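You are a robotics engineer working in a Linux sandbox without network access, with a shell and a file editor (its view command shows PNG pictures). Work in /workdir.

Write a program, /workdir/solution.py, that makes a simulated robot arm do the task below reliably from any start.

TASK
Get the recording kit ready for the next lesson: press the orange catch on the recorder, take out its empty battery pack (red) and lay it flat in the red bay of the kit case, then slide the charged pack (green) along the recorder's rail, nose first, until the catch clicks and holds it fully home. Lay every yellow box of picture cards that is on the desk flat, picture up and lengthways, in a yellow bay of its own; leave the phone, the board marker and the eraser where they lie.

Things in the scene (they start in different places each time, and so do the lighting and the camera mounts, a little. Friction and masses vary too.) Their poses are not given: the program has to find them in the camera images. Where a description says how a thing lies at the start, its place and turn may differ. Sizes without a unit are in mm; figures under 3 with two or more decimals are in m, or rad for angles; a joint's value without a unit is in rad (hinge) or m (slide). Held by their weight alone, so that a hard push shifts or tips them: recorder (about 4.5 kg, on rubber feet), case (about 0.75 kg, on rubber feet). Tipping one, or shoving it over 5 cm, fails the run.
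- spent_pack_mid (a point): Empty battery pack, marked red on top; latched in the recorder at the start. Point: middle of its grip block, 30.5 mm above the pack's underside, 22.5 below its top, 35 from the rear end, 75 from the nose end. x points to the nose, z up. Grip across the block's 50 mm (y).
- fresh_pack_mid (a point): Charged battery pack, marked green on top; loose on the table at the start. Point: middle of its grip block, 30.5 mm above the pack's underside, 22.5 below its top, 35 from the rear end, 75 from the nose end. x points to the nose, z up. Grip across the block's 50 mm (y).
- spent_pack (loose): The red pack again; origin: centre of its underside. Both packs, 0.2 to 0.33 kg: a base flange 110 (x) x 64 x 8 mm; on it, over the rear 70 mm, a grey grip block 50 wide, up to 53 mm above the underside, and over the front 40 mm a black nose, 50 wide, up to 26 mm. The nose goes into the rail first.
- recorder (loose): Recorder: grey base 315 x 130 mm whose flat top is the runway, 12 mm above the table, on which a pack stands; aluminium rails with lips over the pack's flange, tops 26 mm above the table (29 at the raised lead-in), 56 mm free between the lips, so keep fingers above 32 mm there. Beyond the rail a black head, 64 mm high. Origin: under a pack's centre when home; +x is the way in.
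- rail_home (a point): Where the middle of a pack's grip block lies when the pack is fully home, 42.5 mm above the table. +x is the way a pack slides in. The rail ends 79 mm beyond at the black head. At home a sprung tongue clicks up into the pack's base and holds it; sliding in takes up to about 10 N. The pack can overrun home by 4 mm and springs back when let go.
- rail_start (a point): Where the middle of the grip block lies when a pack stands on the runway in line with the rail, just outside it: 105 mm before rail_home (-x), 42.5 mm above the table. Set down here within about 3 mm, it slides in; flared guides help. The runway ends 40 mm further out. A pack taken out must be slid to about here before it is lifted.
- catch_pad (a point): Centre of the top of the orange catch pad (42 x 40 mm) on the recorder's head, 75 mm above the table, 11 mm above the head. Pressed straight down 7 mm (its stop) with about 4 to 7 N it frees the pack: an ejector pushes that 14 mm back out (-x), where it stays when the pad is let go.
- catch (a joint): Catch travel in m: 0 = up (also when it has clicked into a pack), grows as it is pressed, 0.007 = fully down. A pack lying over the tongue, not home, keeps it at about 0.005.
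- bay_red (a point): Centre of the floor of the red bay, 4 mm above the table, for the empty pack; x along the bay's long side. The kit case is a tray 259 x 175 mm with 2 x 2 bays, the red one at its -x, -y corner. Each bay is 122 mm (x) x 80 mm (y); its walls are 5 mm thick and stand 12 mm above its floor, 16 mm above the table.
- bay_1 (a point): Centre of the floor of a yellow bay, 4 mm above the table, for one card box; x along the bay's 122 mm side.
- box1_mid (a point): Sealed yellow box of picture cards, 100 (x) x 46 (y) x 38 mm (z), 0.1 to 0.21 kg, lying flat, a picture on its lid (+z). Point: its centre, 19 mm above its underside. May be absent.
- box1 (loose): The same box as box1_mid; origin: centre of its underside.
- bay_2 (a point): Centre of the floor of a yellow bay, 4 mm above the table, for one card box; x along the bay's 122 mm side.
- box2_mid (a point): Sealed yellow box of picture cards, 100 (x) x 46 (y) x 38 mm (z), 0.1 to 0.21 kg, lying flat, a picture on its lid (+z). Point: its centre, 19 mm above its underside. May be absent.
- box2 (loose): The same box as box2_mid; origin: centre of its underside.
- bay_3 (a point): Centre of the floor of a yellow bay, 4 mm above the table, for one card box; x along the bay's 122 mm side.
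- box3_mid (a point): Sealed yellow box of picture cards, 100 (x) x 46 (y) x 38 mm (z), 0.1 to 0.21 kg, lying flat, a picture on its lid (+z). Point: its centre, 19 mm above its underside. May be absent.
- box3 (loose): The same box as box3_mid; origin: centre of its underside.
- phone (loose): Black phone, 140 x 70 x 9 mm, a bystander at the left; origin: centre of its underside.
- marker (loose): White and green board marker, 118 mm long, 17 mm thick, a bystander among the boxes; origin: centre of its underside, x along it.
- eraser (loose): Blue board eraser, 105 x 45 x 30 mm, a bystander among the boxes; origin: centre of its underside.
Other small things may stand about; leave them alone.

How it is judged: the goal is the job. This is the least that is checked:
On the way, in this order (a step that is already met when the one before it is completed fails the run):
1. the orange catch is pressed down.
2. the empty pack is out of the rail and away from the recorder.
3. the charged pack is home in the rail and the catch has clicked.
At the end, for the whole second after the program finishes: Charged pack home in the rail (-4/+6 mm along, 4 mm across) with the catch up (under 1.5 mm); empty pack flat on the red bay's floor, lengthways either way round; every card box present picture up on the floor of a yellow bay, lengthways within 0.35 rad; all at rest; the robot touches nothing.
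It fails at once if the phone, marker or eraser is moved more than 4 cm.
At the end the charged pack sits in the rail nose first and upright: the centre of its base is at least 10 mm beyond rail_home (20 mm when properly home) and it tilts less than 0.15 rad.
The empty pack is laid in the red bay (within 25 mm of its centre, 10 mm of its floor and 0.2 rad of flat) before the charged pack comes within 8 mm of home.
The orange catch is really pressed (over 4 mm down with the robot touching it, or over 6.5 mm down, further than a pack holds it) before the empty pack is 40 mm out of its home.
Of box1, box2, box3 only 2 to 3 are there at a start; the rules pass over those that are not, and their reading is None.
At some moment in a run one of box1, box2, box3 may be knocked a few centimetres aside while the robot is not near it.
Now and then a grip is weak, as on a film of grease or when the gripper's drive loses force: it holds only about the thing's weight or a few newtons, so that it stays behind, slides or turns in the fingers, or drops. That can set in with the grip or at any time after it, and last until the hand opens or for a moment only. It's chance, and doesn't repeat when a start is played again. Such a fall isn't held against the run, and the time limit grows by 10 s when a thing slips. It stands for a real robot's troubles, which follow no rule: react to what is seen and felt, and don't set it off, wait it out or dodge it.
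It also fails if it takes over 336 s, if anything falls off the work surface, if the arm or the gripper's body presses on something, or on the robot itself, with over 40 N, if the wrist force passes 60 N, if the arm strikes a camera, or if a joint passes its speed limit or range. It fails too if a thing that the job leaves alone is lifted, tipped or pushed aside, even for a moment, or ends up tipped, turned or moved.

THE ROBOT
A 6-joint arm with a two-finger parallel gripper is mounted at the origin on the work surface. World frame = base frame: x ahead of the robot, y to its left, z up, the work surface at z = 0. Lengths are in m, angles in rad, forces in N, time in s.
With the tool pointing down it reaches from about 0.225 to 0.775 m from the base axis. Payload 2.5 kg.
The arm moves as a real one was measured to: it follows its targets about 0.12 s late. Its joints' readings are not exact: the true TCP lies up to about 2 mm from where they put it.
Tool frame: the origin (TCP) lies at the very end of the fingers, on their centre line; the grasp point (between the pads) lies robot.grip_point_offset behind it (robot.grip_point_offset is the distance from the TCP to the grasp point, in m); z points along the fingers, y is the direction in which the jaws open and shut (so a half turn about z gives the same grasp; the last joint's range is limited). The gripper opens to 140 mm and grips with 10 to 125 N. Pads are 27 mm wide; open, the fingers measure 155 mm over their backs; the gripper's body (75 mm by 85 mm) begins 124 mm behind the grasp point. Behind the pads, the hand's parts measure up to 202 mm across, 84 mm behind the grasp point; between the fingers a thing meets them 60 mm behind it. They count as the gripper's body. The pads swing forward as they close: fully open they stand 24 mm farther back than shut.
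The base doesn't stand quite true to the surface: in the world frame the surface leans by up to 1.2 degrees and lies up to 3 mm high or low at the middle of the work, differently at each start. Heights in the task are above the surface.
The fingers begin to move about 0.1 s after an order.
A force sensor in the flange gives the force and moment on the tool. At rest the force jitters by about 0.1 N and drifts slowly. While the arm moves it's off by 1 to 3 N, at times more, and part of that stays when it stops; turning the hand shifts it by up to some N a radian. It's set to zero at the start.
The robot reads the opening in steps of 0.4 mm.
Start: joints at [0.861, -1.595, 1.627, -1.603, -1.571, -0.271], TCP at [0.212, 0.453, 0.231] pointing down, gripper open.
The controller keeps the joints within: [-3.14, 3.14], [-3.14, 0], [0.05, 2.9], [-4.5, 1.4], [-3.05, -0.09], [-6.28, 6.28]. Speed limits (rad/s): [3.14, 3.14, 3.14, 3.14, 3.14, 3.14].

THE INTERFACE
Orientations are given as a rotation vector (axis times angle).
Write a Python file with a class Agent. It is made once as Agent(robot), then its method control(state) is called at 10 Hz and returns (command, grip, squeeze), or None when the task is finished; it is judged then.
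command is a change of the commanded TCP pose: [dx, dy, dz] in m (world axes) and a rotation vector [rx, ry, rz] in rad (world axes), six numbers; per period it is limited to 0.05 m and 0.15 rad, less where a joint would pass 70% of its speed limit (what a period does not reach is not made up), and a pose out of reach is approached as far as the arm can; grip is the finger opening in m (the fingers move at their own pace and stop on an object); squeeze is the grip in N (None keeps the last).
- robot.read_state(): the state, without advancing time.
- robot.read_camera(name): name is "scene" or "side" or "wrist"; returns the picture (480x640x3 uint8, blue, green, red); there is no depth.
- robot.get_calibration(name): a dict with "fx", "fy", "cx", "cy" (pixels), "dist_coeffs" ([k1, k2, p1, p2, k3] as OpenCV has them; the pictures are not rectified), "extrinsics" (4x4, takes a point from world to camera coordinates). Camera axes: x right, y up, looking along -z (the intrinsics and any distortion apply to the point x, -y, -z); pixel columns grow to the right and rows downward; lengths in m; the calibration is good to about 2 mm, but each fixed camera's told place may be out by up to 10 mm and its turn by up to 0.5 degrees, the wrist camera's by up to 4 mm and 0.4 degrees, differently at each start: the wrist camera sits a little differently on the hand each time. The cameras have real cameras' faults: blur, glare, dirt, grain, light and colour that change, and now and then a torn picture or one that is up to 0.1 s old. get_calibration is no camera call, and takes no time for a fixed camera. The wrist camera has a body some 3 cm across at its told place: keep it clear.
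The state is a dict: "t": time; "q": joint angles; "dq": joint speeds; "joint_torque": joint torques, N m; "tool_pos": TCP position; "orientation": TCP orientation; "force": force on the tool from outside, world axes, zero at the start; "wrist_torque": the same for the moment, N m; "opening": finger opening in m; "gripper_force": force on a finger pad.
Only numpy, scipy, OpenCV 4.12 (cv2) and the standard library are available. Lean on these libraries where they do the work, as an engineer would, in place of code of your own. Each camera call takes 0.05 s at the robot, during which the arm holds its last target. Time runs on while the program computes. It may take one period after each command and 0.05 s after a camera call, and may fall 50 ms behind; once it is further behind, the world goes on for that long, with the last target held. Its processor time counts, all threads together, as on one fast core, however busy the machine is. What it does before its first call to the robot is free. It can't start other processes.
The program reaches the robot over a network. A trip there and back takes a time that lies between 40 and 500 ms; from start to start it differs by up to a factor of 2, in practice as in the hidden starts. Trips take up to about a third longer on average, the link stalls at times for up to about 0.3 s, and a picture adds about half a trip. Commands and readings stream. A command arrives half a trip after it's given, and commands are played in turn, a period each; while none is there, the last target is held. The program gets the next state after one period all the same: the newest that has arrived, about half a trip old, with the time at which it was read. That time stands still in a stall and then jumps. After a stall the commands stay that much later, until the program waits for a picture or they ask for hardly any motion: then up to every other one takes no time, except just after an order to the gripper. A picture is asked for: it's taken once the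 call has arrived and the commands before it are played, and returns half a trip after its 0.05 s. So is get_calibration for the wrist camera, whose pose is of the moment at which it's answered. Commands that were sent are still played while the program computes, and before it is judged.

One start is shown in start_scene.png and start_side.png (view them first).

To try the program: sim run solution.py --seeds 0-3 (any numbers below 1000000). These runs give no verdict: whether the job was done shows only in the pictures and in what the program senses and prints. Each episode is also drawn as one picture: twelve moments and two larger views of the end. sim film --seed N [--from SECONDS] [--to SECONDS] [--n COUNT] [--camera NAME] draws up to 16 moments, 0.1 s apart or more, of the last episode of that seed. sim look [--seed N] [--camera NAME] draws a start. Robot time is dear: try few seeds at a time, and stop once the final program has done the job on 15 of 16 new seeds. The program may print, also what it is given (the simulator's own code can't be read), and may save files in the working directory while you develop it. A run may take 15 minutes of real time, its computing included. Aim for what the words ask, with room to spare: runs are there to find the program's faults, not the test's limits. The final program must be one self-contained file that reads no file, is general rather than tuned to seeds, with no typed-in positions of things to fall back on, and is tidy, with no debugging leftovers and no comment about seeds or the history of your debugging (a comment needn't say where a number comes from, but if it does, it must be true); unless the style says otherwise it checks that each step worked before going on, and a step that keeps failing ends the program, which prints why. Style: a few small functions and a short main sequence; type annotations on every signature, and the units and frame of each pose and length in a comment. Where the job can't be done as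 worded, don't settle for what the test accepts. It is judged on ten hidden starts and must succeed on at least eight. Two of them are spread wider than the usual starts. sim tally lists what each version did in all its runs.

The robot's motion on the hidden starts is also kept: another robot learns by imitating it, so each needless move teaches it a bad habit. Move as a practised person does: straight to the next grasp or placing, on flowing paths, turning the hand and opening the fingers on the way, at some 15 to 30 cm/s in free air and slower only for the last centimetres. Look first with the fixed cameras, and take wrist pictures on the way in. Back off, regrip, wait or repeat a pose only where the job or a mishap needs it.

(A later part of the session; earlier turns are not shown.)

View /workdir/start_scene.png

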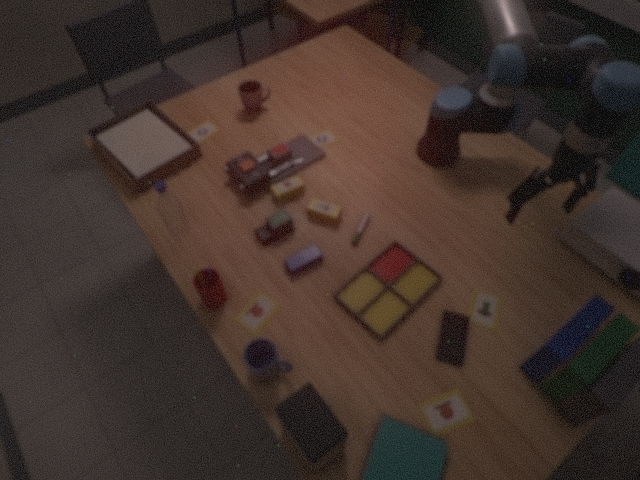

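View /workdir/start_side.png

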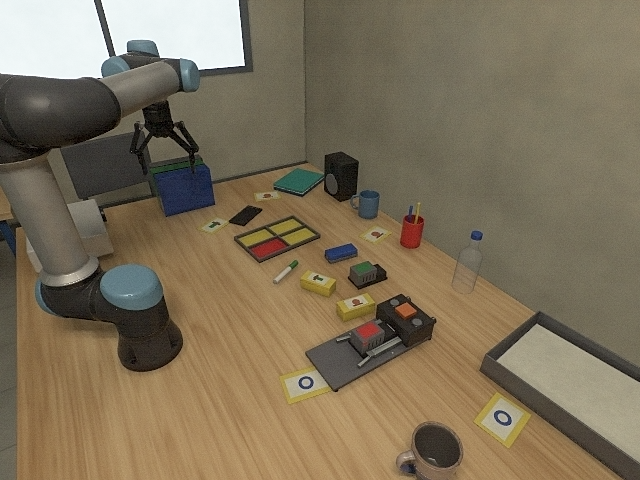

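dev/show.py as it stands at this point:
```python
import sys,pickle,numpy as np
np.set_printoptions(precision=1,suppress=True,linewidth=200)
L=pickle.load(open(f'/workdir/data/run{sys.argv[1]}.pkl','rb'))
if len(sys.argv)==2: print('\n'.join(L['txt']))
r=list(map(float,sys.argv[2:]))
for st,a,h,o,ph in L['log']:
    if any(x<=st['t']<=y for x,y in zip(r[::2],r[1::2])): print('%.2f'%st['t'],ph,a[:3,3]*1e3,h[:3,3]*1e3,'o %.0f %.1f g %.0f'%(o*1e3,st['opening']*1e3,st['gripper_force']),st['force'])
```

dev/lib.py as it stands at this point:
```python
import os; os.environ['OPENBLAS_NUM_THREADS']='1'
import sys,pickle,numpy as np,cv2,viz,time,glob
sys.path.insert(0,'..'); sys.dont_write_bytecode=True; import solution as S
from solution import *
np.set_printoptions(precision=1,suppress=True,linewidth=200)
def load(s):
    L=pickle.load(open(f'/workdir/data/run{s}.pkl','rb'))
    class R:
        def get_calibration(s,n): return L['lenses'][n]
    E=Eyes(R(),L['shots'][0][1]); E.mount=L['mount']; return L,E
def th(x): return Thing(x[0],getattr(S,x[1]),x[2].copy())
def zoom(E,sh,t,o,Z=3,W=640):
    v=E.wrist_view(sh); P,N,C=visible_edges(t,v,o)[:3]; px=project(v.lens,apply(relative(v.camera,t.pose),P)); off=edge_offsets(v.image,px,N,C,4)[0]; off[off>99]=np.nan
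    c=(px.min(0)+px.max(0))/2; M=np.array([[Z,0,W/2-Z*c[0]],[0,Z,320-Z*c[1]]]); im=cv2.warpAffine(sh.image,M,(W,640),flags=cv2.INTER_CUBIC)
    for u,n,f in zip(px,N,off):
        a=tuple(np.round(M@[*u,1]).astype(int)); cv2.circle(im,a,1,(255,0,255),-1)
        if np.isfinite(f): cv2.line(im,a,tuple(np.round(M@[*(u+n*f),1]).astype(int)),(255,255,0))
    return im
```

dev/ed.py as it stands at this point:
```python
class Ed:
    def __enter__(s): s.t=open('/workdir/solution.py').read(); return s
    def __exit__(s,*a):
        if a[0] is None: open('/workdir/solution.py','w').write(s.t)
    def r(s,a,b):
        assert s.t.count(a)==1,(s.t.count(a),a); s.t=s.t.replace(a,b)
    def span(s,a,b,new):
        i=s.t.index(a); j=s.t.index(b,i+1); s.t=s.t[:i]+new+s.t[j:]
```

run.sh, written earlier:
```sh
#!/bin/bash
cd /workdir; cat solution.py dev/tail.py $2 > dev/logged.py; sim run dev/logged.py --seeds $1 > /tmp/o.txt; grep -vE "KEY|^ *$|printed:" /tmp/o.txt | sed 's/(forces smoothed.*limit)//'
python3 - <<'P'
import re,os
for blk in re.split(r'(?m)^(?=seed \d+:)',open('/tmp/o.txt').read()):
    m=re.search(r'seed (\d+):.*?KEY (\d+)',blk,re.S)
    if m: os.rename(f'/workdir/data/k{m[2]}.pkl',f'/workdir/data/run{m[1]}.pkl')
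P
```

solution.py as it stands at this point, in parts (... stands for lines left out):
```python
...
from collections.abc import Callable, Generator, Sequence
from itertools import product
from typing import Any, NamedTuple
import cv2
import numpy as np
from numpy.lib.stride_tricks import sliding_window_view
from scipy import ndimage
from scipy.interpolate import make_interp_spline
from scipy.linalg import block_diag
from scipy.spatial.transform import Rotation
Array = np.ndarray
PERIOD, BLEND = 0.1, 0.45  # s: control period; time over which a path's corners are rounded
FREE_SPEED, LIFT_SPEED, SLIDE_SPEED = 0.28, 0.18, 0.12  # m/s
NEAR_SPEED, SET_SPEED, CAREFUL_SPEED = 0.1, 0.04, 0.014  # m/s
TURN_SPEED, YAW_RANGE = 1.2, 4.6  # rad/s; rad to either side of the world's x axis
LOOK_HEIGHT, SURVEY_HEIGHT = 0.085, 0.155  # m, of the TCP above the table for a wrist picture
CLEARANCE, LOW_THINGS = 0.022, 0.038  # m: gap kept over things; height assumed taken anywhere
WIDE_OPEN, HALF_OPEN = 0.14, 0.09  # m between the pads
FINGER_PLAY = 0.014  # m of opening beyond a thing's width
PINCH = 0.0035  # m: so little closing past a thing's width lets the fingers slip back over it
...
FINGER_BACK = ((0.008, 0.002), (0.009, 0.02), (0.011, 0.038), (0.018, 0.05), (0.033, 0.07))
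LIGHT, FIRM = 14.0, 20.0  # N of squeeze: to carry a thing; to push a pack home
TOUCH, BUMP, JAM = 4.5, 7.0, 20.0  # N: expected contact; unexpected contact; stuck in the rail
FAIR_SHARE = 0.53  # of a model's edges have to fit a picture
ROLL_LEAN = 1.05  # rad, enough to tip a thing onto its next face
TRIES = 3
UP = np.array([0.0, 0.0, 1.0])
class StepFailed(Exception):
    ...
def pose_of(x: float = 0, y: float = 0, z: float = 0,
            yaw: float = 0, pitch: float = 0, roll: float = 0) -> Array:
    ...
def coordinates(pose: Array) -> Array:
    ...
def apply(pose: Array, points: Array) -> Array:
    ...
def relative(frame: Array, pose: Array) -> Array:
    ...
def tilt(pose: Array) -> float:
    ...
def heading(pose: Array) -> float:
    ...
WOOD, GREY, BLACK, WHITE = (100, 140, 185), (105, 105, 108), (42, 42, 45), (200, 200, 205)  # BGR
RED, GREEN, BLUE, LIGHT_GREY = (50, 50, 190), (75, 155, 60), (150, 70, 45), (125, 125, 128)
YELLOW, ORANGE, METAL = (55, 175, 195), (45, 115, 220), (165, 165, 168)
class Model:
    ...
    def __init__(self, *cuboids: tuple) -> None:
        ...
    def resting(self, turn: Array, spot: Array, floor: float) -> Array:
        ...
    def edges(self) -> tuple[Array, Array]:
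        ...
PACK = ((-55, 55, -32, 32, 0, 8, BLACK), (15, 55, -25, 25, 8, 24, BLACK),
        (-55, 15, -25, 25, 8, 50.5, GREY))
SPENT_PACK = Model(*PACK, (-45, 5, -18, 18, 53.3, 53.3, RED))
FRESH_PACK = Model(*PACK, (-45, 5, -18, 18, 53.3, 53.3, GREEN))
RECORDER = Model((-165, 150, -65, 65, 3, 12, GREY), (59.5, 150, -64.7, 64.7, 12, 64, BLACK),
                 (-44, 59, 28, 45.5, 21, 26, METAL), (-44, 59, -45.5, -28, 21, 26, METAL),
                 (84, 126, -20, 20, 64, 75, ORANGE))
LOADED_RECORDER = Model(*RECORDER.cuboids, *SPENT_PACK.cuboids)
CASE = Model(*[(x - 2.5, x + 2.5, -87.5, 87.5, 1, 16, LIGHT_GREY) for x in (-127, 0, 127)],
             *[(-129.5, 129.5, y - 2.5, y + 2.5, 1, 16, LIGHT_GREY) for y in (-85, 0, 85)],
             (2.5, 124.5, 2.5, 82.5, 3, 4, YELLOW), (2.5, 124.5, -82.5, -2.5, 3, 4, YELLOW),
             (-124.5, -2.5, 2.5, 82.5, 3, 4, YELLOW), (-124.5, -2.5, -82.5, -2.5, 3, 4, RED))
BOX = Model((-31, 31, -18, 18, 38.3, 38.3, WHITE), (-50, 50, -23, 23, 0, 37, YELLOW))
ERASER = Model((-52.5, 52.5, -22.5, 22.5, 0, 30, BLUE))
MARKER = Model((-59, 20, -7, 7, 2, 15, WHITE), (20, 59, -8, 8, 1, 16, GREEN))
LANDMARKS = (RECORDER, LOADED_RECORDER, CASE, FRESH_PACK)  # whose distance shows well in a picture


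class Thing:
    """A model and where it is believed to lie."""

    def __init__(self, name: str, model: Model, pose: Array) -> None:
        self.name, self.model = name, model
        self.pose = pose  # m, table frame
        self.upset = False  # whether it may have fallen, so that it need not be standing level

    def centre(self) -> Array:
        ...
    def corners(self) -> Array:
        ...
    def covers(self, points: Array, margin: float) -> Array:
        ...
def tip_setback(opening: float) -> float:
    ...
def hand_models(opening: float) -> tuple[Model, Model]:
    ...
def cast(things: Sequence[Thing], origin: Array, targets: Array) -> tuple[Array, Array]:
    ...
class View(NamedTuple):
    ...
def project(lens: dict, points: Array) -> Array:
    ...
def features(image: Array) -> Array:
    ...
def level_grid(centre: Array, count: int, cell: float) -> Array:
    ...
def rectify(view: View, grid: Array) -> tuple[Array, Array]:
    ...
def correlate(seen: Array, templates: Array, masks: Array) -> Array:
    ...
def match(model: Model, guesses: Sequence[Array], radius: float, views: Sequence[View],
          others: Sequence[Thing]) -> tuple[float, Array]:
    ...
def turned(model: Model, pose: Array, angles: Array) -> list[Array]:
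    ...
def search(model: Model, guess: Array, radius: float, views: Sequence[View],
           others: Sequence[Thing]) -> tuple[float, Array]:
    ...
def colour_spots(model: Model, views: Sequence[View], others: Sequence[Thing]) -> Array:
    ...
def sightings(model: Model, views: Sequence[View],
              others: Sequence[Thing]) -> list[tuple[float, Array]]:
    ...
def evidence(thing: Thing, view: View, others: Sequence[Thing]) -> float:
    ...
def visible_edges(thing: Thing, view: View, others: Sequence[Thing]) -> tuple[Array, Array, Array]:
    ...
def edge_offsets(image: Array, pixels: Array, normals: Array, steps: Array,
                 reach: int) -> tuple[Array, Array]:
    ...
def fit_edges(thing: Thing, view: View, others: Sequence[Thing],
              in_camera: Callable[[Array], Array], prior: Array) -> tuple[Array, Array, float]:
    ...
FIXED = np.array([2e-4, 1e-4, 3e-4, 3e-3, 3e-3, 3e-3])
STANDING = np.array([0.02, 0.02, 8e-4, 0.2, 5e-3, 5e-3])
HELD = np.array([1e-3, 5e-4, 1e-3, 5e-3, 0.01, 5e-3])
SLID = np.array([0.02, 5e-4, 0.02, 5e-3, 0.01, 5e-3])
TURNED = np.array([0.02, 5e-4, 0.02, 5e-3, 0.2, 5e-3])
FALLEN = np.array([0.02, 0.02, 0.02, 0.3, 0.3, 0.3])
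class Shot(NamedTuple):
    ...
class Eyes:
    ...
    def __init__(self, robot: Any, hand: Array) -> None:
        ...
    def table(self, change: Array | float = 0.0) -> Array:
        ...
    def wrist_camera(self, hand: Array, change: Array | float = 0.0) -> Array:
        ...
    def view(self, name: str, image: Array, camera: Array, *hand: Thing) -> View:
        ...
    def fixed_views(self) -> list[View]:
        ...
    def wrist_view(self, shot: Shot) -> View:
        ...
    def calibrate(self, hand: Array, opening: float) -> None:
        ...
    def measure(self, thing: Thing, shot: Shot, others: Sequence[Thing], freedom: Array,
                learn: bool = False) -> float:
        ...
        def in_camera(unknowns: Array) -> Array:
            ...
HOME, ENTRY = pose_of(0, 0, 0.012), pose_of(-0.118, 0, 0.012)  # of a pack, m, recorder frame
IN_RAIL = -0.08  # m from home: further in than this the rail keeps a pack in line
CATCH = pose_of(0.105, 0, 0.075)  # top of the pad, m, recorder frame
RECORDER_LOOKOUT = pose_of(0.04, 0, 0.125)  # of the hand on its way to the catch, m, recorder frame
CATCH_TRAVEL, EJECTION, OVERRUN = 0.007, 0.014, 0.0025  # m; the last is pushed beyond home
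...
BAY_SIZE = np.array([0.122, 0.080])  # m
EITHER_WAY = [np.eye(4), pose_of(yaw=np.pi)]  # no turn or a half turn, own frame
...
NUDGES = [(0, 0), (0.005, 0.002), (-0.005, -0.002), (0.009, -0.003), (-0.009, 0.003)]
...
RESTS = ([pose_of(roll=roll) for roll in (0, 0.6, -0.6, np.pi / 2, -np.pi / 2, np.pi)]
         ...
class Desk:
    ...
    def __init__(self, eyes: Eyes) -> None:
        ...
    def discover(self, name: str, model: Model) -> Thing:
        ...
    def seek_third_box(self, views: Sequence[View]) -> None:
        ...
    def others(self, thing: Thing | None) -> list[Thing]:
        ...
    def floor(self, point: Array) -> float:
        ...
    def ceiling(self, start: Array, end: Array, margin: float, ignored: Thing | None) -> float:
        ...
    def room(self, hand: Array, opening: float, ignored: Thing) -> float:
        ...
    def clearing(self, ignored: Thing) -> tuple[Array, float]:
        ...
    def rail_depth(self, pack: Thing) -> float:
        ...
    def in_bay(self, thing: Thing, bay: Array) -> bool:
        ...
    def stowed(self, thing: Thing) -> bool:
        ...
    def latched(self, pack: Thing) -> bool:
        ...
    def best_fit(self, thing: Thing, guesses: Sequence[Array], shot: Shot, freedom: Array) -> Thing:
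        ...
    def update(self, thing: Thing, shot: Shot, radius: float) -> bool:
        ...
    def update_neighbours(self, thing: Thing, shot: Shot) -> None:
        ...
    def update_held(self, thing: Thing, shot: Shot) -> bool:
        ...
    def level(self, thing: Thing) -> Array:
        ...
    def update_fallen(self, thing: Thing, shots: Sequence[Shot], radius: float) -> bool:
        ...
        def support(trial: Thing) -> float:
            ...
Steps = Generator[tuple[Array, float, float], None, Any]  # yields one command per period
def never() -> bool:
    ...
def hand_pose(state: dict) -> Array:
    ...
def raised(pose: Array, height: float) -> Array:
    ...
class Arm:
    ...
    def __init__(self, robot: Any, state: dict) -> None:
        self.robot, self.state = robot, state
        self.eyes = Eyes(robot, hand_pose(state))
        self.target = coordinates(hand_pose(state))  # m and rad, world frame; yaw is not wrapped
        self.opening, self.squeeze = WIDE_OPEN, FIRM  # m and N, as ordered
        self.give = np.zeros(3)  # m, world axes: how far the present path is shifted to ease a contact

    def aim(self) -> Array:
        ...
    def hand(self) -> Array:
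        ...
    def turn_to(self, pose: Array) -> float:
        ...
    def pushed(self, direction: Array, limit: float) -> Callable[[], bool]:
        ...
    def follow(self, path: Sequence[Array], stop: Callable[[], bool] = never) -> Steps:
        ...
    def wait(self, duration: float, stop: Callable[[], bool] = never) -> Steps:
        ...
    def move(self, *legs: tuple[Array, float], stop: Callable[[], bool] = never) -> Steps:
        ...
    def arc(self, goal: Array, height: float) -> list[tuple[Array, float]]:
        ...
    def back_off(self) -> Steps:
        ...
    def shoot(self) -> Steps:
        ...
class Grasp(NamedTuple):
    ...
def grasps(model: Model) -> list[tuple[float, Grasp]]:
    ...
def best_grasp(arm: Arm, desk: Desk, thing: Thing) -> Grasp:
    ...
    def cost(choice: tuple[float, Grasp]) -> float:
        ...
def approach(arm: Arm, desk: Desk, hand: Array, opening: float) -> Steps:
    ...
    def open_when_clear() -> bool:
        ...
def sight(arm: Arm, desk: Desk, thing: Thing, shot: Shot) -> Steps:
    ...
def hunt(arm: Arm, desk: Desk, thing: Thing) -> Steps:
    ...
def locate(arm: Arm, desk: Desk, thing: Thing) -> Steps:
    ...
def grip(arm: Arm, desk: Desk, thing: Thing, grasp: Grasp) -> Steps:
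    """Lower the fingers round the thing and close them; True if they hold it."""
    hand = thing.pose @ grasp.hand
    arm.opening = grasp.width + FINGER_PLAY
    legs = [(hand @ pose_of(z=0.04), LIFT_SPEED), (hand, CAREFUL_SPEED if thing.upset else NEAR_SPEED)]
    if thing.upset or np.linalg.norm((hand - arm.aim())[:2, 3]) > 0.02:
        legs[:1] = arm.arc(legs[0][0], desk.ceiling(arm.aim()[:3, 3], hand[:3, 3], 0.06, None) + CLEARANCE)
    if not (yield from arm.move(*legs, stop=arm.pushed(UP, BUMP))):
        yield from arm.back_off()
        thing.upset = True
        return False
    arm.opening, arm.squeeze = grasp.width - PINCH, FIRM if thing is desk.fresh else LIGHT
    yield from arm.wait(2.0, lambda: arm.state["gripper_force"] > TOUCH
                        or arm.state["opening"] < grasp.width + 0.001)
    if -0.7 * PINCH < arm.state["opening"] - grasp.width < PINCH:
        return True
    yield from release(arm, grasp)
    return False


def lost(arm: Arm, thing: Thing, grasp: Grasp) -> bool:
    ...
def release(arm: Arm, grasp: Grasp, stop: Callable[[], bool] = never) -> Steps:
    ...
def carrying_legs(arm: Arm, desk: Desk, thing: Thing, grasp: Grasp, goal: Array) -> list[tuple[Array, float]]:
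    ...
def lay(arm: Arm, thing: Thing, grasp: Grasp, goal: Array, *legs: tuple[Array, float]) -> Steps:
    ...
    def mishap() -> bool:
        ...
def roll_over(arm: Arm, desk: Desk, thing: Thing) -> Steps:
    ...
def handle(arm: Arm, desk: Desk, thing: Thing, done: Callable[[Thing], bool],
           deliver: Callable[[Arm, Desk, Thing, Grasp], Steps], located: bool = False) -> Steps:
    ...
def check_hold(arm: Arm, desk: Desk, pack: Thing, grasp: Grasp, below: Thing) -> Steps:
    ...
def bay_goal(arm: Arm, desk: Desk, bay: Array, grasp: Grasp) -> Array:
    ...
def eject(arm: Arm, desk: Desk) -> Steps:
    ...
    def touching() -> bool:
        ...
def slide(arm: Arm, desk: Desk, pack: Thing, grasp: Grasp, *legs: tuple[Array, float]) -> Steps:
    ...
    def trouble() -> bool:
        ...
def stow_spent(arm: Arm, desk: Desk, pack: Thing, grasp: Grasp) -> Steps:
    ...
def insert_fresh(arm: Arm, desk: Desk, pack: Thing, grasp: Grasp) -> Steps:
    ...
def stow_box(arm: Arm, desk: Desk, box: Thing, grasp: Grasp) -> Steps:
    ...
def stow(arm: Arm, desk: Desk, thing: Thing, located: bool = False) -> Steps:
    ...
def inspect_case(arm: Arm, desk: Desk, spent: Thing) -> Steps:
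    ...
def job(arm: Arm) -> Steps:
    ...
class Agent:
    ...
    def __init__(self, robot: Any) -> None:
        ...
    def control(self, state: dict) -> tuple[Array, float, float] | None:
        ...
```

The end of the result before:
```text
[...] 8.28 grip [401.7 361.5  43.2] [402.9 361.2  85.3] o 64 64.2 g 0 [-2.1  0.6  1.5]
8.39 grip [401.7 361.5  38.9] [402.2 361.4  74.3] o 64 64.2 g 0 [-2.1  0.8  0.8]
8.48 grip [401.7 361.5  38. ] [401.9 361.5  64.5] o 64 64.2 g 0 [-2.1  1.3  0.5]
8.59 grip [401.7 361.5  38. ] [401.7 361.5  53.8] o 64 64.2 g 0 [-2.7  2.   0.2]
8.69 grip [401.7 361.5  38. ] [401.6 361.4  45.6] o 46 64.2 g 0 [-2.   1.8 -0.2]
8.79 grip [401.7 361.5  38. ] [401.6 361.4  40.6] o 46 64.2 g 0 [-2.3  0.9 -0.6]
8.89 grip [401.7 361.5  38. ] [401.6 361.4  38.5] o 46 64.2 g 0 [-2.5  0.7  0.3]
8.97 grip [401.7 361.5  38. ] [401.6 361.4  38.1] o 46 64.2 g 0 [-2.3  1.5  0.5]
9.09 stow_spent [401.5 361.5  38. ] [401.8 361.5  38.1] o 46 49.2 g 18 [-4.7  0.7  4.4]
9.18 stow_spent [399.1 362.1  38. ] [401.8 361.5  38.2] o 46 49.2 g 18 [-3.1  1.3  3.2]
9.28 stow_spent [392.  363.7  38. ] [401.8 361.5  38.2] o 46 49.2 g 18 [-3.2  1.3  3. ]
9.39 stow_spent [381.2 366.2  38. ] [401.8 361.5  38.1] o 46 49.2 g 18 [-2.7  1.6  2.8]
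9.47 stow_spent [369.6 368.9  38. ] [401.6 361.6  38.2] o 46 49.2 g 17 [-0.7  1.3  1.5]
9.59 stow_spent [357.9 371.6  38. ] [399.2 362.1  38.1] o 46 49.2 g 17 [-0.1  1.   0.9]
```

```bash
cd /workdir/dev && python3 show.py 101 39.3 43.6 | tail -45; sim film --seed 101 --from 41.9 --to 43.4 --n 12 --camera wrist
```

```text
39.31 grip [501.1  23.   19. ] [501.   23.   21.2] o 42 60.1 g 0 [ 2.1 -0.2 -0.3]
39.41 grip [501.1  23.   19. ] [501.   23.   19.4] o 42 60.1 g 0 [ 1.9 -0.1 -0.1]
39.50 grip [501.1  23.   19. ] [501.   22.9  19.1] o 42 54.1 g 0 [ 2.4 -0.2 -0.2]
39.61 lay [501.1  23.   19.3] [501.2  23.   19.1] o 42 45.1 g 14 [1.4 0.4 2.6]
39.71 lay [501.1  23.   23. ] [501.2  23.   19.1] o 42 45.1 g 14 [1.2 0.3 2.7]
39.81 lay [501.1  23.   33.9] [501.2  23.   19.1] o 42 45.1 g 14 [1.2 0.2 2.9]
39.92 lay [501.1  23.   50.5] [501.2  23.   19.1] o 42 45.1 g 14 [1.3 0.4 2.5]
40.01 lay [501.1  23.   68.5] [501.1  23.   19.2] o 42 45.1 g 14 [ 2.1  0.  -1.7]
40.12 lay [501.5  25.7  84.7] [500.8  23.   21. ] o 42 45.1 g 14 [ 2.4 -0.3 -3.4]
40.20 lay [503.3  37.7  94.9] [500.8  23.   26.2] o 42 45.1 g 14 [ 1.9 -0.1 -3. ]
40.32 lay [506.7  60.5  98.1] [500.9  23.   40.5] o 42 45.1 g 14 [ 2.6  0.1 -2.8]
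40.42 lay [510.9  87.9  98.3] [501.1  23.   57. ] o 42 45.1 g 14 [ 2.8 -1.8 -2.5]
40.51 lay [515.  115.6  98.3] [501.4  24.2  72.5] o 42 45.1 g 14 [ 1.1 -1.4 -1.5]
40.61 lay [519.2 143.2  98.3] [502.5  30.5  86.4] o 42 45.1 g 14 [ 1.2 -1.7 -0.2]
40.72 lay [523.4 170.9  98.3] [505.2  47.4  94.9] o 42 45.1 g 14 [ 1.2 -0.7 -1.7]
40.79 lay [527.6 198.6  98.3] [507.9  64.6  97.2] o 42 45.1 g 16 [ 1.8  0.3 -2.2]
40.92 lay [531.7 226.3  98.3] [512.8  97.7  98.1] o 42 45.1 g 16 [ 2.7  1.2 -2. ]
41.02 lay [535.8 253.6  98.2] [516.9 125.2  98.2] o 42 45.1 g 16 [ 2.7 -0.7 -2.5]
41.12 lay [539.2 275.8  96.2] [521.1 152.9  98.3] o 42 45.1 g 16 [ 3.1 -0.1 -1.1]
41.22 lay [540.9 287.   90.3] [525.3 180.5  98.3] o 42 45.1 g 16 [ 2.3 -1.9 -1.9]
41.29 lay [541.2 289.3  81.2] [528.4 201.3  98.3] o 42 45.1 g 16 [ 1.3 -1.2 -1.5]
41.42 lay [541.2 289.3  71.2] [533.6 235.6  98.2] o 42 45.1 g 16 [ 1.1 -0.5 -1.5]
41.52 lay [541.2 289.3  61.2] [537.2 260.4  97.1] o 42 45.1 g 16 [ 2.1  0.4 -0.8]
41.62 lay [541.2 289.3  52.1] [539.7 278.   93.4] o 42 45.1 g 16 [ 2.4  1.5 -1.3]
41.72 lay [541.2 289.3  45.1] [540.8 286.3  86.3] o 42 45.1 g 16 [ 2.6  0.2 -1.4]
41.80 lay [541.2 289.3  40.4] [541.  288.6  78.7] o 42 45.1 g 16 [ 2.5 -0.  -1.1]
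41.92 lay [541.2 289.3  36.4] [541.2 289.2  67.4] o 42 45.1 g 16 [ 2.7  0.4 -0.7]
42.02 lay [541.2 289.3  32.4] [541.1 289.3  57.9] o 42 45.1 g 16 [ 2.5  0.3 -1. ]
42.11 lay [541.2 289.3  28.5] [541.1 289.3  50.3] o 42 45.1 g 16 [ 2.4 -0.8 -1.4]
42.22 lay [541.2 289.3  25.8] [541.1 289.3  43.5] o 42 45.1 g 16 [ 2.5 -0.4 -1.6]
42.30 lay [541.2 289.3  24.6] [541.1 289.3  39.7] o 42 45.1 g 16 [ 2.7 -0.1 -1.5]
42.40 lay [541.2 289.3  24.5] [541.1 289.3  35.5] o 42 45.1 g 16 [ 2.9 -0.2 -1.5]
42.51 release [541.2 289.3  24.5] [541.1 289.3  31.2] o 60 45.1 g 16 [ 2.8 -0.2 -1. ]
42.62 release [541.2 289.3  24.5] [541.1 289.3  27.6] o 60 45.1 g 16 [-1.7 -1.4  7.2]
42.70 release [541.2 289.3  24.5] [541.3 289.4  27. ] o 60 45.1 g 18 [-12.6  -5.2  32.6]
42.80 locate [541.2 289.3  24.8] [541.5 289.4  26.8] o 60 45.1 g 19 [-15.7  -6.3  38.5]
42.92 locate [541.2 289.3  28.5] [541.6 289.5  25.7] o 60 55.2 g 0 [ 3.  -0.6 -0.3]
43.00 locate [541.2 289.3  39.4] [541.3 289.3  24.7] o 60 60.1 g 0 [ 3.  -0.3  0. ]
43.12 locate [541.  289.   55.8] [541.2 289.3  24.5] o 60 60.1 g 0 [ 2.8 -0.5 -0. ]
43.21 locate [537.7 284.8  70.4] [541.2 289.3  24.6] o 60 60.1 g 0 [ 3.  -0.3 -0.4]
43.30 locate [527.6 271.8  78.3] [541.1 289.3  26.1] o 74 60.1 g 0 [ 2.5  0.1 -0. ]
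43.42 locate [511.8 251.7  80.6] [541.  289.3  33.3] o 74 60.1 g 0 [ 2.6 -0.8 -1.8]
43.52 locate [494.6 229.7  81.3] [541. 289.  46.] o 74 60.1 g 0 [ 2.9  0.4 -0.5]
picture: /workdir/dev/pics/part_0_101.png
```

```bash
cd /workdir && sim film --seed 101 --from 39.8 --to 43.1 --n 16 --camera wrist
```

```text
picture: /workdir/pics/part_3_101.png
```

View /workdir/pics/part_3_101.png

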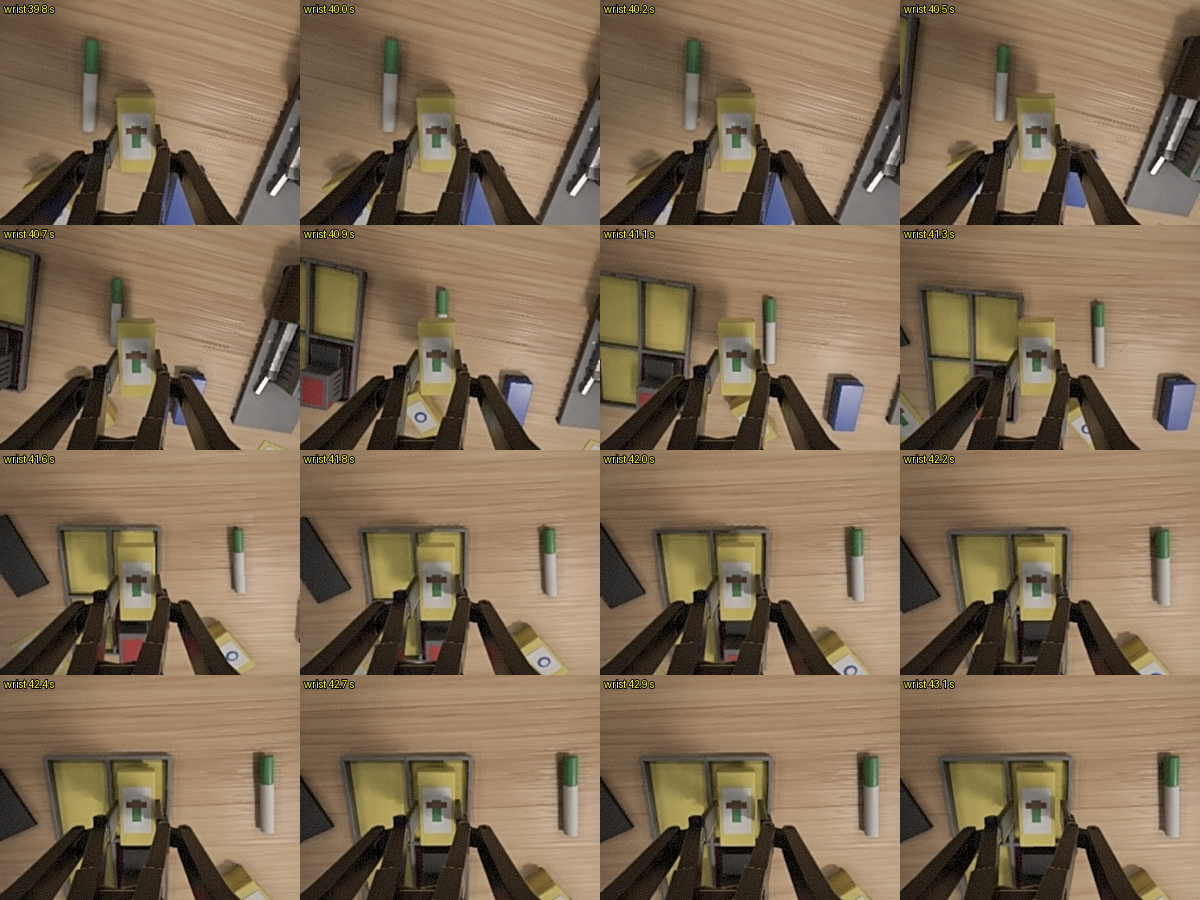

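```bash
cd /workdir/dev && python3 show.py 101 18.2 19.1 | tail -9; python3 show.py 101 49.4 50.3 | tail -9; cd ..; sim film --seed 101 --from 39.8 --to 42.2 --n 2 --camera wrist; cd dev; python3 - <<'E'
from lib import *
for f in sorted(glob.glob('../data/run*.pkl')):
    L=pickle.load(open(f,'rb'))['log']; o=[]
    for i in range(1,len(L)):
        if L[i][4]=='release' and L[i-1][4]=='lay':
            o.append(round(max(x[0]['force'][2] for x in L[i-2:i+6])-L[min(i+7,len(L)-1)][0]['force'][2]))
    print(f[8:],o)
E
```

```text
18.23 lay [404.3 293.8  32.9] [404.3 293.6  51.4] o 46 49.2 g 17 [ 2.6  0.1 -2.4]
18.34 lay [404.3 293.8  31.7] [404.2 293.7  45.8] o 46 49.2 g 17 [ 2.3 -0.3 -1.4]
18.44 lay [404.3 293.8  31.5] [404.2 293.8  41.7] o 46 49.2 g 17 [ 2.5 -0.2 -2. ]
18.54 release [404.3 293.8  31.5] [404.2 293.8  37.7] o 64 49.2 g 17 [ 2.7 -1.1 -2. ]
18.64 release [404.3 293.8  31.5] [404.1 293.7  34.4] o 64 49.2 g 17 [ 2.5 -0.7 -2.4]
18.74 release [404.3 293.8  31.5] [404.1 293.7  32.4] o 64 49.2 g 17 [ 2.5 -0.6 -1.4]
18.84 locate [404.3 293.8  31.8] [404.1 293.7  31.5] o 64 49.2 g 17 [ 2.5 -0.5 -1.7]
18.93 locate [404.3 293.8  35.5] [404.2 293.8  31.4] o 64 59.3 g 0 [ 2.5 -0.5  0.6]
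19.04 locate [404.3 293.8  46.4] [404.3 293.8  31.5] o 64 64.2 g 0 [ 2.8 -0.7  0.4]
49.44 lay [417.1 378.5  24.8] [417.  378.4  40.3] o 42 45.1 g 14 [ 2.6 -0.1 -1.2]
49.53 lay [417.1 378.5  24.5] [417.  378.4  36.4] o 42 45.1 g 14 [ 2.3 -0.1 -1.4]
49.64 lay [417.1 378.5  24.5] [417.  378.4  32. ] o 42 45.1 g 14 [ 2.2 -0.7 -0.8]
49.73 release [417.1 378.5  24.5] [417.  378.4  28.7] o 60 45.1 g 14 [ 2.9 -0.7 -1.5]
49.84 release [417.1 378.5  24.5] [416.9 378.4  25.9] o 60 45.1 g 14 [ 3.1 -0.2 -1.6]
49.94 release [417.1 378.5  24.5] [416.9 378.4  24.8] o 60 45.1 g 14 [ 2.9 -0.2 -1.9]
50.03  [417.1 378.5  24.8] [417.  378.4  24.4] o 60 45.1 g 14 [ 2.7 -0.3 -1.6]
50.14  [417.1 378.5  28.5] [417.  378.4  24.4] o 60 55.2 g 0 [ 2.5 -0.1  0.4]
50.24  [417.1 378.5  39.4] [417.1 378.5  24.5] o 60 60.1 g 0 [ 2.7 -0.1  0.1]
picture: /workdir/pics/part_4_101.png
run0.pkl [0, 3, 0, 0, 0, 0, 0, 2, 7]
run1.pkl [0, 1, 1, 8, 2, 3, 1, 2]
run10.pkl [0, 0, 0]
run100.pkl [0, 1, 0, 0]
run101.pkl [1, 1, 39, 0]
run11.pkl [0, 46]
run12.pkl [16, 2, 19, 0, 1, 7, 1]
run13.pkl [1, 1, 1, 0, 1, 1, 11]
run14.pkl [1, 2, 3]
run15.pkl [0, 3, 1, 2]
run2.pkl [2, 1, 1, 23]
run3.pkl [19, 10]
run4.pkl [1, 0, 0]
run5.pkl [0, 1, 1]
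run6.pkl [0, 0, 0, 0]
run7.pkl [0, 3, 1, 1]
run8.pkl [0, 0, 0]
run9.pkl [0, 0, 1]
```

View /workdir/pics/part_4_101.png

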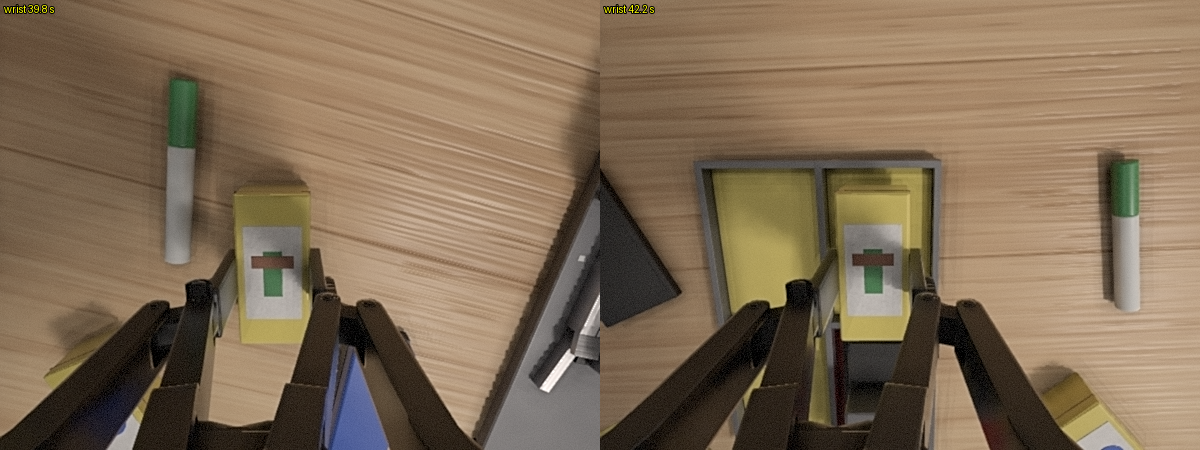

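```bash
cd /workdir/dev && cat inj_slide.py; python3 - <<'E'
from ed import Ed
with Ed() as e:
    e.r('''LIGHT, FIRM = 14.0, 20.0  # N of squeeze: to carry a thing; to push a pack home''','''GENTLE, LIGHT, FIRM = 10.0, 14.0, 20.0  # N of squeeze: to set down; to carry; to push a pack home''')
    e.r('''    def mishap() -> bool:
        return lost(''','''    def mishap() -> bool:
        if np.linalg.norm((arm.aim() - hand)[:3, 3]) < 0.04:
            arm.squeeze = GENTLE  # a thing that hangs too low can then slide back up
        return lost(''')
E
cat > inj_low.py <<'E'

_lay=lay
def lay(arm,thing,grasp,goal,*legs):
    return (yield from _lay(arm,thing,grasp,raised(goal,-0.011) if thing.model is BOX else goal,*legs))
E
./run.sh 101 dev/inj_low.py; python3 - <<'E'
from lib import *
L=pickle.load(open('../data/run101.pkl','rb'))['log']
for i,x in enumerate(L):
    if x[0]['t']>32 and max(y[0]['force'][2] for y in L[i-1:i+4])>6: print(round(x[0]['t'],2),x[4],round(x[1][2,3]*1e3,1),round(x[2][2,3]*1e3,1),round(x[0]['opening']*1e3,1),round(x[0]['gripper_force'],1),x[0]['force'])
E
```

```text
_done=set(); _open=[0,0]
def _inject(ag,state,r):
    if _D and state['gripper_force']>10:
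        d=_D[0]
        for t in d.things:
            if id(t) in _done: continue
            if t.model is SPENT_PACK and -.05<d.rail_depth(t)<-.0165 or t.model is FRESH_PACK and -.115<d.rail_depth(t)<-.02:
                _done.add(id(t)); _open[:]=2,.052; _p('!INJECT',t.name)
            if t.model is BOX and t.pose[2,3]>.03 and r[0][2]<-.002:
                _done.add(id(t)); _open[:]=2,.048; _p('!INJECT',t.name); _dump(d.eyes)
    if _open[0]: _open[0]-=1; return r[0],_open[1],r[2]
    return r
seed 101: ran (56.48 s, 4.55 s of it while the program computed)
  peaks : {'wrist_N': 42.68, 'joint_speed': 0.47}
    END home [-1.9  0.   0. ] [-2.8 -0.5  0.2] [  -1.6    1.5 3138.7] [ 1.8  0.7 -3.1]
    39.0 !FAIL lay
    39.0 !FAIL stow_box
    40.9 !FALLEN 9 card box True False [541.9 289.2   2.9 -33.1  -2.2  -0.1] [ 538.8  289.6    4.  3110.9    0.     0. ]
    49.3 !FAIL lay
    49.3 !FAIL stow_box
    51.1 !FALLEN 11 card box True False [416.5 376.9   3.4 -30.2  -1.6  -0. ] [414.3 377.3   4.  -31.4   0.    0. ]
seed 101 drawn, picture: /workdir/pics/film_45_101.png
1 run
38.33 lay 15.0 33.5 45.1 14.2 [ 2.1 -0.1 -1.7]
38.43 lay 13.7 28.7 45.1 14.2 [ 2.2 -0.4 -1.2]
38.53 lay 13.5 24.5 45.1 14.2 [ 2.3 -0.3 -1.4]
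38.64 lay 21.9 21.9 45.5 17.5 [-9.3 -6.2 34.6]
38.74 release 21.9 19.6 45.5 18.6 [-6.5 -7.3 37.7]
38.84 release 21.9 17.9 45.5 19.5 [-5.9 -7.5 41.8]
38.92 release 21.9 17.2 45.5 20.1 [-6.5 -8.1 44.4]
39.03 hunt 22.2 18.4 45.1 16.1 [ 1.9 -0.8 -3. ]
48.62 lay 15.5 35.5 45.1 14.0 [ 2.3 -0.2 -2. ]
48.73 lay 13.9 30.2 45.1 14.0 [ 2.2 -0.6 -1. ]
48.83 lay 13.5 25.5 45.1 14.0 [ 2.7 -0.1 -1.1]
48.94 lay 22.4 22.4 45.5 17.1 [-6.8 -9.4 33.4]
49.02 release 22.4 20.2 45.5 18.1 [ -5.1 -10.3  36.7]
49.14 release 22.4 17.6 45.5 19.3 [ -3.  -12.   39.1]
49.23 release 22.4 16.7 45.5 20.0 [ -3.4 -12.5  41.9]
49.32 hunt 22.7 17.7 45.1 16.2 [ 2.5 -0.6 -2.8]
```

```bash
cd /workdir/dev && python3 - <<'E'
from ed import Ed
with Ed() as e:
    e.r('''GENTLE, LIGHT, FIRM = 10.0, 14.0, 20.0  # N of squeeze: to set down; to carry; to push a pack home
''','')
    e.r('''        if np.linalg.norm((arm.aim() - hand)[:3, 3]) < 0.04:
            arm.squeeze = GENTLE  # a thing that hangs too low can then slide back up
''','')
    e.r('''in a picture


class Thing''','''in a picture
# N; little enough that a thing that meets something slides between the pads.
SQUEEZE = {BOX: 10.0, SPENT_PACK: 14.0, FRESH_PACK: 20.0}


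class Thing''')
    e.r('WIDE_OPEN, FIRM  #','WIDE_OPEN, SQUEEZE[FRESH_PACK]  #')
    e.r('FIRM if thing is desk.fresh else LIGHT','SQUEEZE[thing.model]')
E
sed -i 's/-0.011/-0.016/' inj_low.py
./run.sh 101 dev/inj_low.py; cat > hi.py <<'E'
from lib import *
L=pickle.load(open(f'../data/run{sys.argv[1]}.pkl','rb'))['log']
for i,x in enumerate(L):
    if i and max(np.linalg.norm(y[0]['force']) for y in L[i-1:i+4])>float(sys.argv[2]): print(round(x[0]['t'],2),x[4],round(x[1][2,3]*1e3,1),round(x[2][2,3]*1e3,1),round(x[0]['opening']*1e3,1),round(x[0]['gripper_force'],1),x[0]['force'])
E
python3 hi.py 101 15
```

```text
seed 101: ran (56.34 s, 4.61 s of it while the program computed)
  peaks : {'wrist_N': 32.5, 'joint_speed': 0.47}
    END home [-2.1  0.   0. ] [  -2.8    0.1 3134.6] [  -1.4    1.6 3135.4] [1.4 0.6 6.1]
    39.0 !FAIL lay
    39.0 !FAIL stow_box
    40.9 !FALLEN 9 card box True False [541.6 289.2   3.2 -32.   -1.2  -0.2] [ 538.8  289.7    4.  3103.8    0.     0. ]
    49.2 !FAIL lay
    49.2 !FAIL stow_box
    51.0 !FALLEN 11 card box True False [416.1 376.8   4.2 -30.   -0.   -0.4] [ 414.3  378.     4.  3104.4    0.     0. ]
seed 101 drawn, picture: /workdir/pics/film_46_101.png
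1 run
38.33 lay 14.8 39.0 45.5 10.2 [ 2.  -0.1 -1.5]
38.43 lay 11.2 31.5 45.5 10.2 [ 2.2 -0.4 -1.3]
38.53 lay 9.1 26.0 45.5 10.2 [ 2.3 -0.3 -1.6]
38.64 lay 22.2 22.2 45.5 12.6 [-5.2 -4.5 24.6]
38.74 release 22.2 19.3 45.5 13.5 [-2.2 -5.4 26.6]
38.84 release 22.2 16.0 45.5 14.6 [-0.9 -6.2 29.7]
38.92 release 22.2 13.7 45.5 15.5 [-0.5 -6.4 30.6]
39.03 hunt 22.5 15.6 45.5 12.7 [ 1.9 -0.9 -3.9]
48.46 lay 15.7 41.2 45.5 10.2 [ 3.2 -0.4 -1.5]
48.57 lay 12.0 32.7 45.5 10.2 [ 2.1  0.1 -1.7]
48.66 lay 9.5 27.2 45.5 10.2 [ 2.2 -0.7 -1.3]
48.75 lay 23.2 23.2 45.5 12.3 [-4.3 -6.6 23.4]
48.87 release 23.2 19.8 45.5 13.5 [-1.8 -8.3 28.3]
48.97 release 23.2 16.4 45.5 14.7 [-0.1 -9.4 30.8]
49.04 release 23.2 14.1 45.5 15.4 [  0.4 -10.4  31.9]
49.16 hunt 23.5 16.1 45.5 12.7 [ 2.1 -0.4 -3.3]
```

```bash
cd /workdir/dev && md5sum ../solution.py; ./run.sh 102-105
```

```text
1d546bf7d8d0289d20d589aa2638c58d  ../solution.py
seed 102: ran (57.06 s, 1.64 s of it while the program computed)
  peaks : {'wrist_N': 13.6, 'joint_speed': 0.56}
    END home [-0.9  0.  -0. ] [-0.3  0.3  9.2] [ 0.5  0.4 -6. ] [ 1. -0.  1.]
seed 103: ran (53.5 s, 2.93 s of it while the program computed)
  peaks : {'wrist_N': 11.66, 'joint_speed': 0.47}
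    END home [-2.3 -0.  -0. ] [   1.     0.7 3130.7] [ 0.3  1.1 -4.1] [ 1.2  0.7 -0.1]
seed 104: ran (57.99 s, 2.66 s of it while the program computed)
  peaks : {'wrist_N': 11.67, 'joint_speed': 0.51}
    Stopped: the empty pack is not seen in its bay.
    END home [-1.1  0.   0. ] [   -1.8    -0.7 -3138.9] [ -2.2   0.  -15.9] [ 0.9 -0.5 -1.8]
seed 105: ran (50.17 s, 1.61 s of it while the program computed)
  peaks : {'wrist_N': 9.85, 'joint_speed': 0.46}
    END home [-1.  0.  0.] [-0.1  1.6 -8. ] [   1.1    1.  3134.6] [ 1.   0.3 -6.7]
seed 102 drawn, picture: /workdir/pics/film_50_102.png
seed 103 drawn, picture: /workdir/pics/film_50_103.png
seed 104 drawn, picture: /workdir/pics/film_50_104.png
seed 105 drawn, picture: /workdir/pics/film_50_105.png
4 run
```

```bash
cd /workdir/dev && python3 show.py 104 | cut -c1-95; cat shots.py
```

View /workdir/pics/film_50_104.png

```text
0.1    meas 0 hand FIXED 0.00 1.00 [ 212.4  452.6  231.2 1132. ] [ 0.5  1.4 -0.2 -0.5 -0.3  0.5
0.1 > eject
4.0    meas 1 recorder STANDING 0.87 0.67 [ 498.6  249.1    0.  -178.4] [ 0.4  1.2 -0.1 -0.6 -0
6.0 > locate empty pack
7.7    meas 2 recorder STANDING 0.87 0.79 [ 498.4  249.8    0.  -178.4] [ 0.4  1.2 -0.1 -0.6 -1
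7.7    meas 2 empty pack STANDING 0.87 0.92 [ 483.6  253.2   12.  -163.7] [ 0.4  1.2 -0.1 -0.6 
7.7 > grip empty pack
9.2 > stow_spent empty pack
10.5 > check_hold empty pack recorder
11.2    meas 3 recorder STANDING 0.87 0.89 [ 498.   250.6    0.  -180.9] [ 0.4  1.4 -0.1 -0.6 -
11.2    meas 3 empty pack HELD 0.87 0.91 [ 0.  0.  0. -0.  0. -0.] [ 0.4  1.4 -0.1 -0.6 -1.   0
14.3 > check_hold empty pack kit case
14.9    meas 4 kit case STANDING 0.85 0.70 [ 517.3 -294.6    0.   -19.1] [ 0.4  1.4 -0.1 -0.6 -
14.9    meas 4 empty pack HELD 0.85 0.86 [-0. -0.  0.  0.  0. -0.] [ 0.4  1.4 -0.1 -0.6 -1.   0
14.9 > lay empty pack
16.7 > release
17.0 > locate charged pack
20.4    meas 5 charged pack STANDING 0.89 0.96 [  532.9    69.6     0.  -2495. ] [ 0.4  1.4 -0.
20.4    meas 5 card box STANDING 0.75 0.27 [ 659.9   55.9    0.  2059. ] [ 0.4  1.4 -0.2 -0.6 -
20.4    MISS 5 card box 0.75
20.4 > grip charged pack
22.1 > insert_fresh charged pack
25.0 > check_hold charged pack recorder
25.7    meas 6 recorder STANDING 0.75 0.94 [ 498.1  250.7    0.  -180.1] [ 0.4  1.4 -0.2 -0.6 -
25.7    meas 6 charged pack HELD 0.75 0.95 [-0.  0.  0.  0.  0.  0.] [ 0.4  1.4 -0.2 -0.6 -0.8 
29.2 > release
29.5 > locate charged pack
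30.9    meas 7 recorder STANDING 0.75 0.90 [ 498.4  249.7    0.  -178.9] [ 0.4  1.4 -0.2 -0.6 -
30.9    meas 7 charged pack STANDING 0.75 0.92 [ 497.5  251.2   12.  -170.9] [ 0.3  1.3 -0.1 -0
30.9 > locate card box
33.3    meas 8 card box STANDING 0.84 0.83 [ 699.7   29.3    0.  1500.2] [ 0.3  1.3 -0.1 -0.6 -
33.3 > grip card box
34.9 > stow_box card box
34.9 > lay card box
38.1 > release
38.4 > locate card box
40.2    meas 9 card box STANDING 0.76 0.98 [ 665.9 -118.8    0.  2737.7] [ 0.3  1.3 -0.1 -0.6 -
40.2 > grip card box
41.8 > stow_box card box
41.8 > lay card box
44.5 > release
46.6    meas 10 kit case STANDING 0.76 0.66 [ 519.2 -294.     0.   -18.2] [ 0.1  1.1 -0.1 -0.8 
46.6    meas 10 empty pack STANDING 0.66 0.37 [ 458.3 -340.     4.  -153.5] [ 0.1  1.1 -0.1 -0.
46.6    MISS 10 empty pack 0.66
46.6    meas 10 card box STANDING 0.82 0.82 [ 580.3 -338.2    4.  3126.5] [ 0.1  1.1 -0.1 -0.8 
46.6    meas 10 card box STANDING 0.83 0.82 [ 581.4 -252.4    4.   -26.8] [ 0.1  1.1 -0.1 -0.8 
46.6 > locate empty pack
49.2    meas 11 empty pack STANDING 0.82 0.96 [ 455.8 -335.6    4.   -19.7] [ 0.1  1.1 -0.1 -0.
49.2    meas 11 card box STANDING 0.81 0.88 [ 581.  -337.5    4.  3114.4] [ 0.1  1.1 -0.1 -0.8 
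49.2    meas 11 card box STANDING 0.98 0.00 [ 581.4 -252.4    4.   758.6] [ 0.1  1.1 -0.1 -0.8 
49.2    MISS 11 card box 0.98
49.2    meas 11 kit case STANDING 0.98 0.84 [ 519.1 -293.6    0.   -18.9] [ 0.1  0.9 -0.  -0.8 
51.2    meas 12 kit case STANDING 0.98 0.67 [ 519.2 -293.8    0.   -17.9] [-0.1  0.8  0.  -1.  
51.2    meas 12 empty pack STANDING 0.68 0.45 [ 453.7 -340.     4.  -167.6] [-0.1  0.8  0.  -1.
51.2    MISS 12 empty pack 0.68
51.2    meas 12 card box STANDING 0.81 0.79 [ 580.1 -338.1    4.  3126.3] [-0.1  0.8  0.  -1.  
51.2    meas 12 card box STANDING 0.83 0.79 [ 581.2 -252.3    4.   -32.4] [-0.1  0.8  0.  -1.  
51.2 > locate empty pack
53.7    meas 13 empty pack STANDING 0.87 0.96 [ 455.6 -335.6    4.   -19.5] [-0.1  0.8  0.  -1.
53.7    meas 13 card box STANDING 0.80 0.84 [ 580.5 -337.3    4.  3116.5] [-0.1  0.8  0.  -1.  
53.7    meas 13 card box STANDING 0.88 0.00 [ 576.9 -278.1    4.   573. ] [-0.1  0.8  0.  -1.  
53.7    MISS 13 card box 0.88
53.7    meas 13 kit case STANDING 0.88 0.81 [ 518.8 -293.4    0.   -18.5] [-0.1  0.7  0.  -1.  
55.7    meas 14 kit case STANDING 0.88 0.68 [ 518.9 -293.6    0.   -17.7] [-0.3  0.7  0.1 -1.1 
55.7    meas 14 empty pack STANDING 0.68 0.45 [ 459.2 -339.5    4.  -136.1] [-0.3  0.7  0.1 -1.
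55.7    MISS 14 empty pack 0.68
55.7    meas 14 card box STANDING 0.82 0.84 [ 579.9 -337.9    4.  3126.5] [-0.3  0.7  0.1 -1.1 
55.7    meas 14 card box STANDING 0.83 0.73 [ 581.  -252.2    4.   -33.6] [-0.3  0.7  0.1 -1.1 
import sys,pickle,numpy as np,cv2,viz
sys.path.insert(0,'..'); import solution as S
L=pickle.load(open(f'/workdir/data/run{sys.argv[1]}.pkl','rb'))
E=S.Eyes.__new__(S.Eyes); E.lenses=L['lenses']; E.mount=L['mount']
ids=list(map(int,sys.argv[2:])) or range(1,len(L['shots'])); ims=[]
for i in ids:
    sh=S.Shot(*L['shots'][i]); im=np.uint8(np.clip(sh.image*max(1.,130/np.median(sh.image[...,2])),0,255))
    for m in L['meas']+L['fallen']:
        if m[0]==i and m[2][1]:
            E.errors=m[6]; viz.draw(S,E.wrist_view(sh),[S.Thing('',getattr(S,m[2][1]),m[2][2])],1,im)
    cv2.putText(im,str(i),(5,25),0,.8,(255,0,0),2); ims.append(im)
viz.sheet(ims,3,'/tmp/a.png')
```

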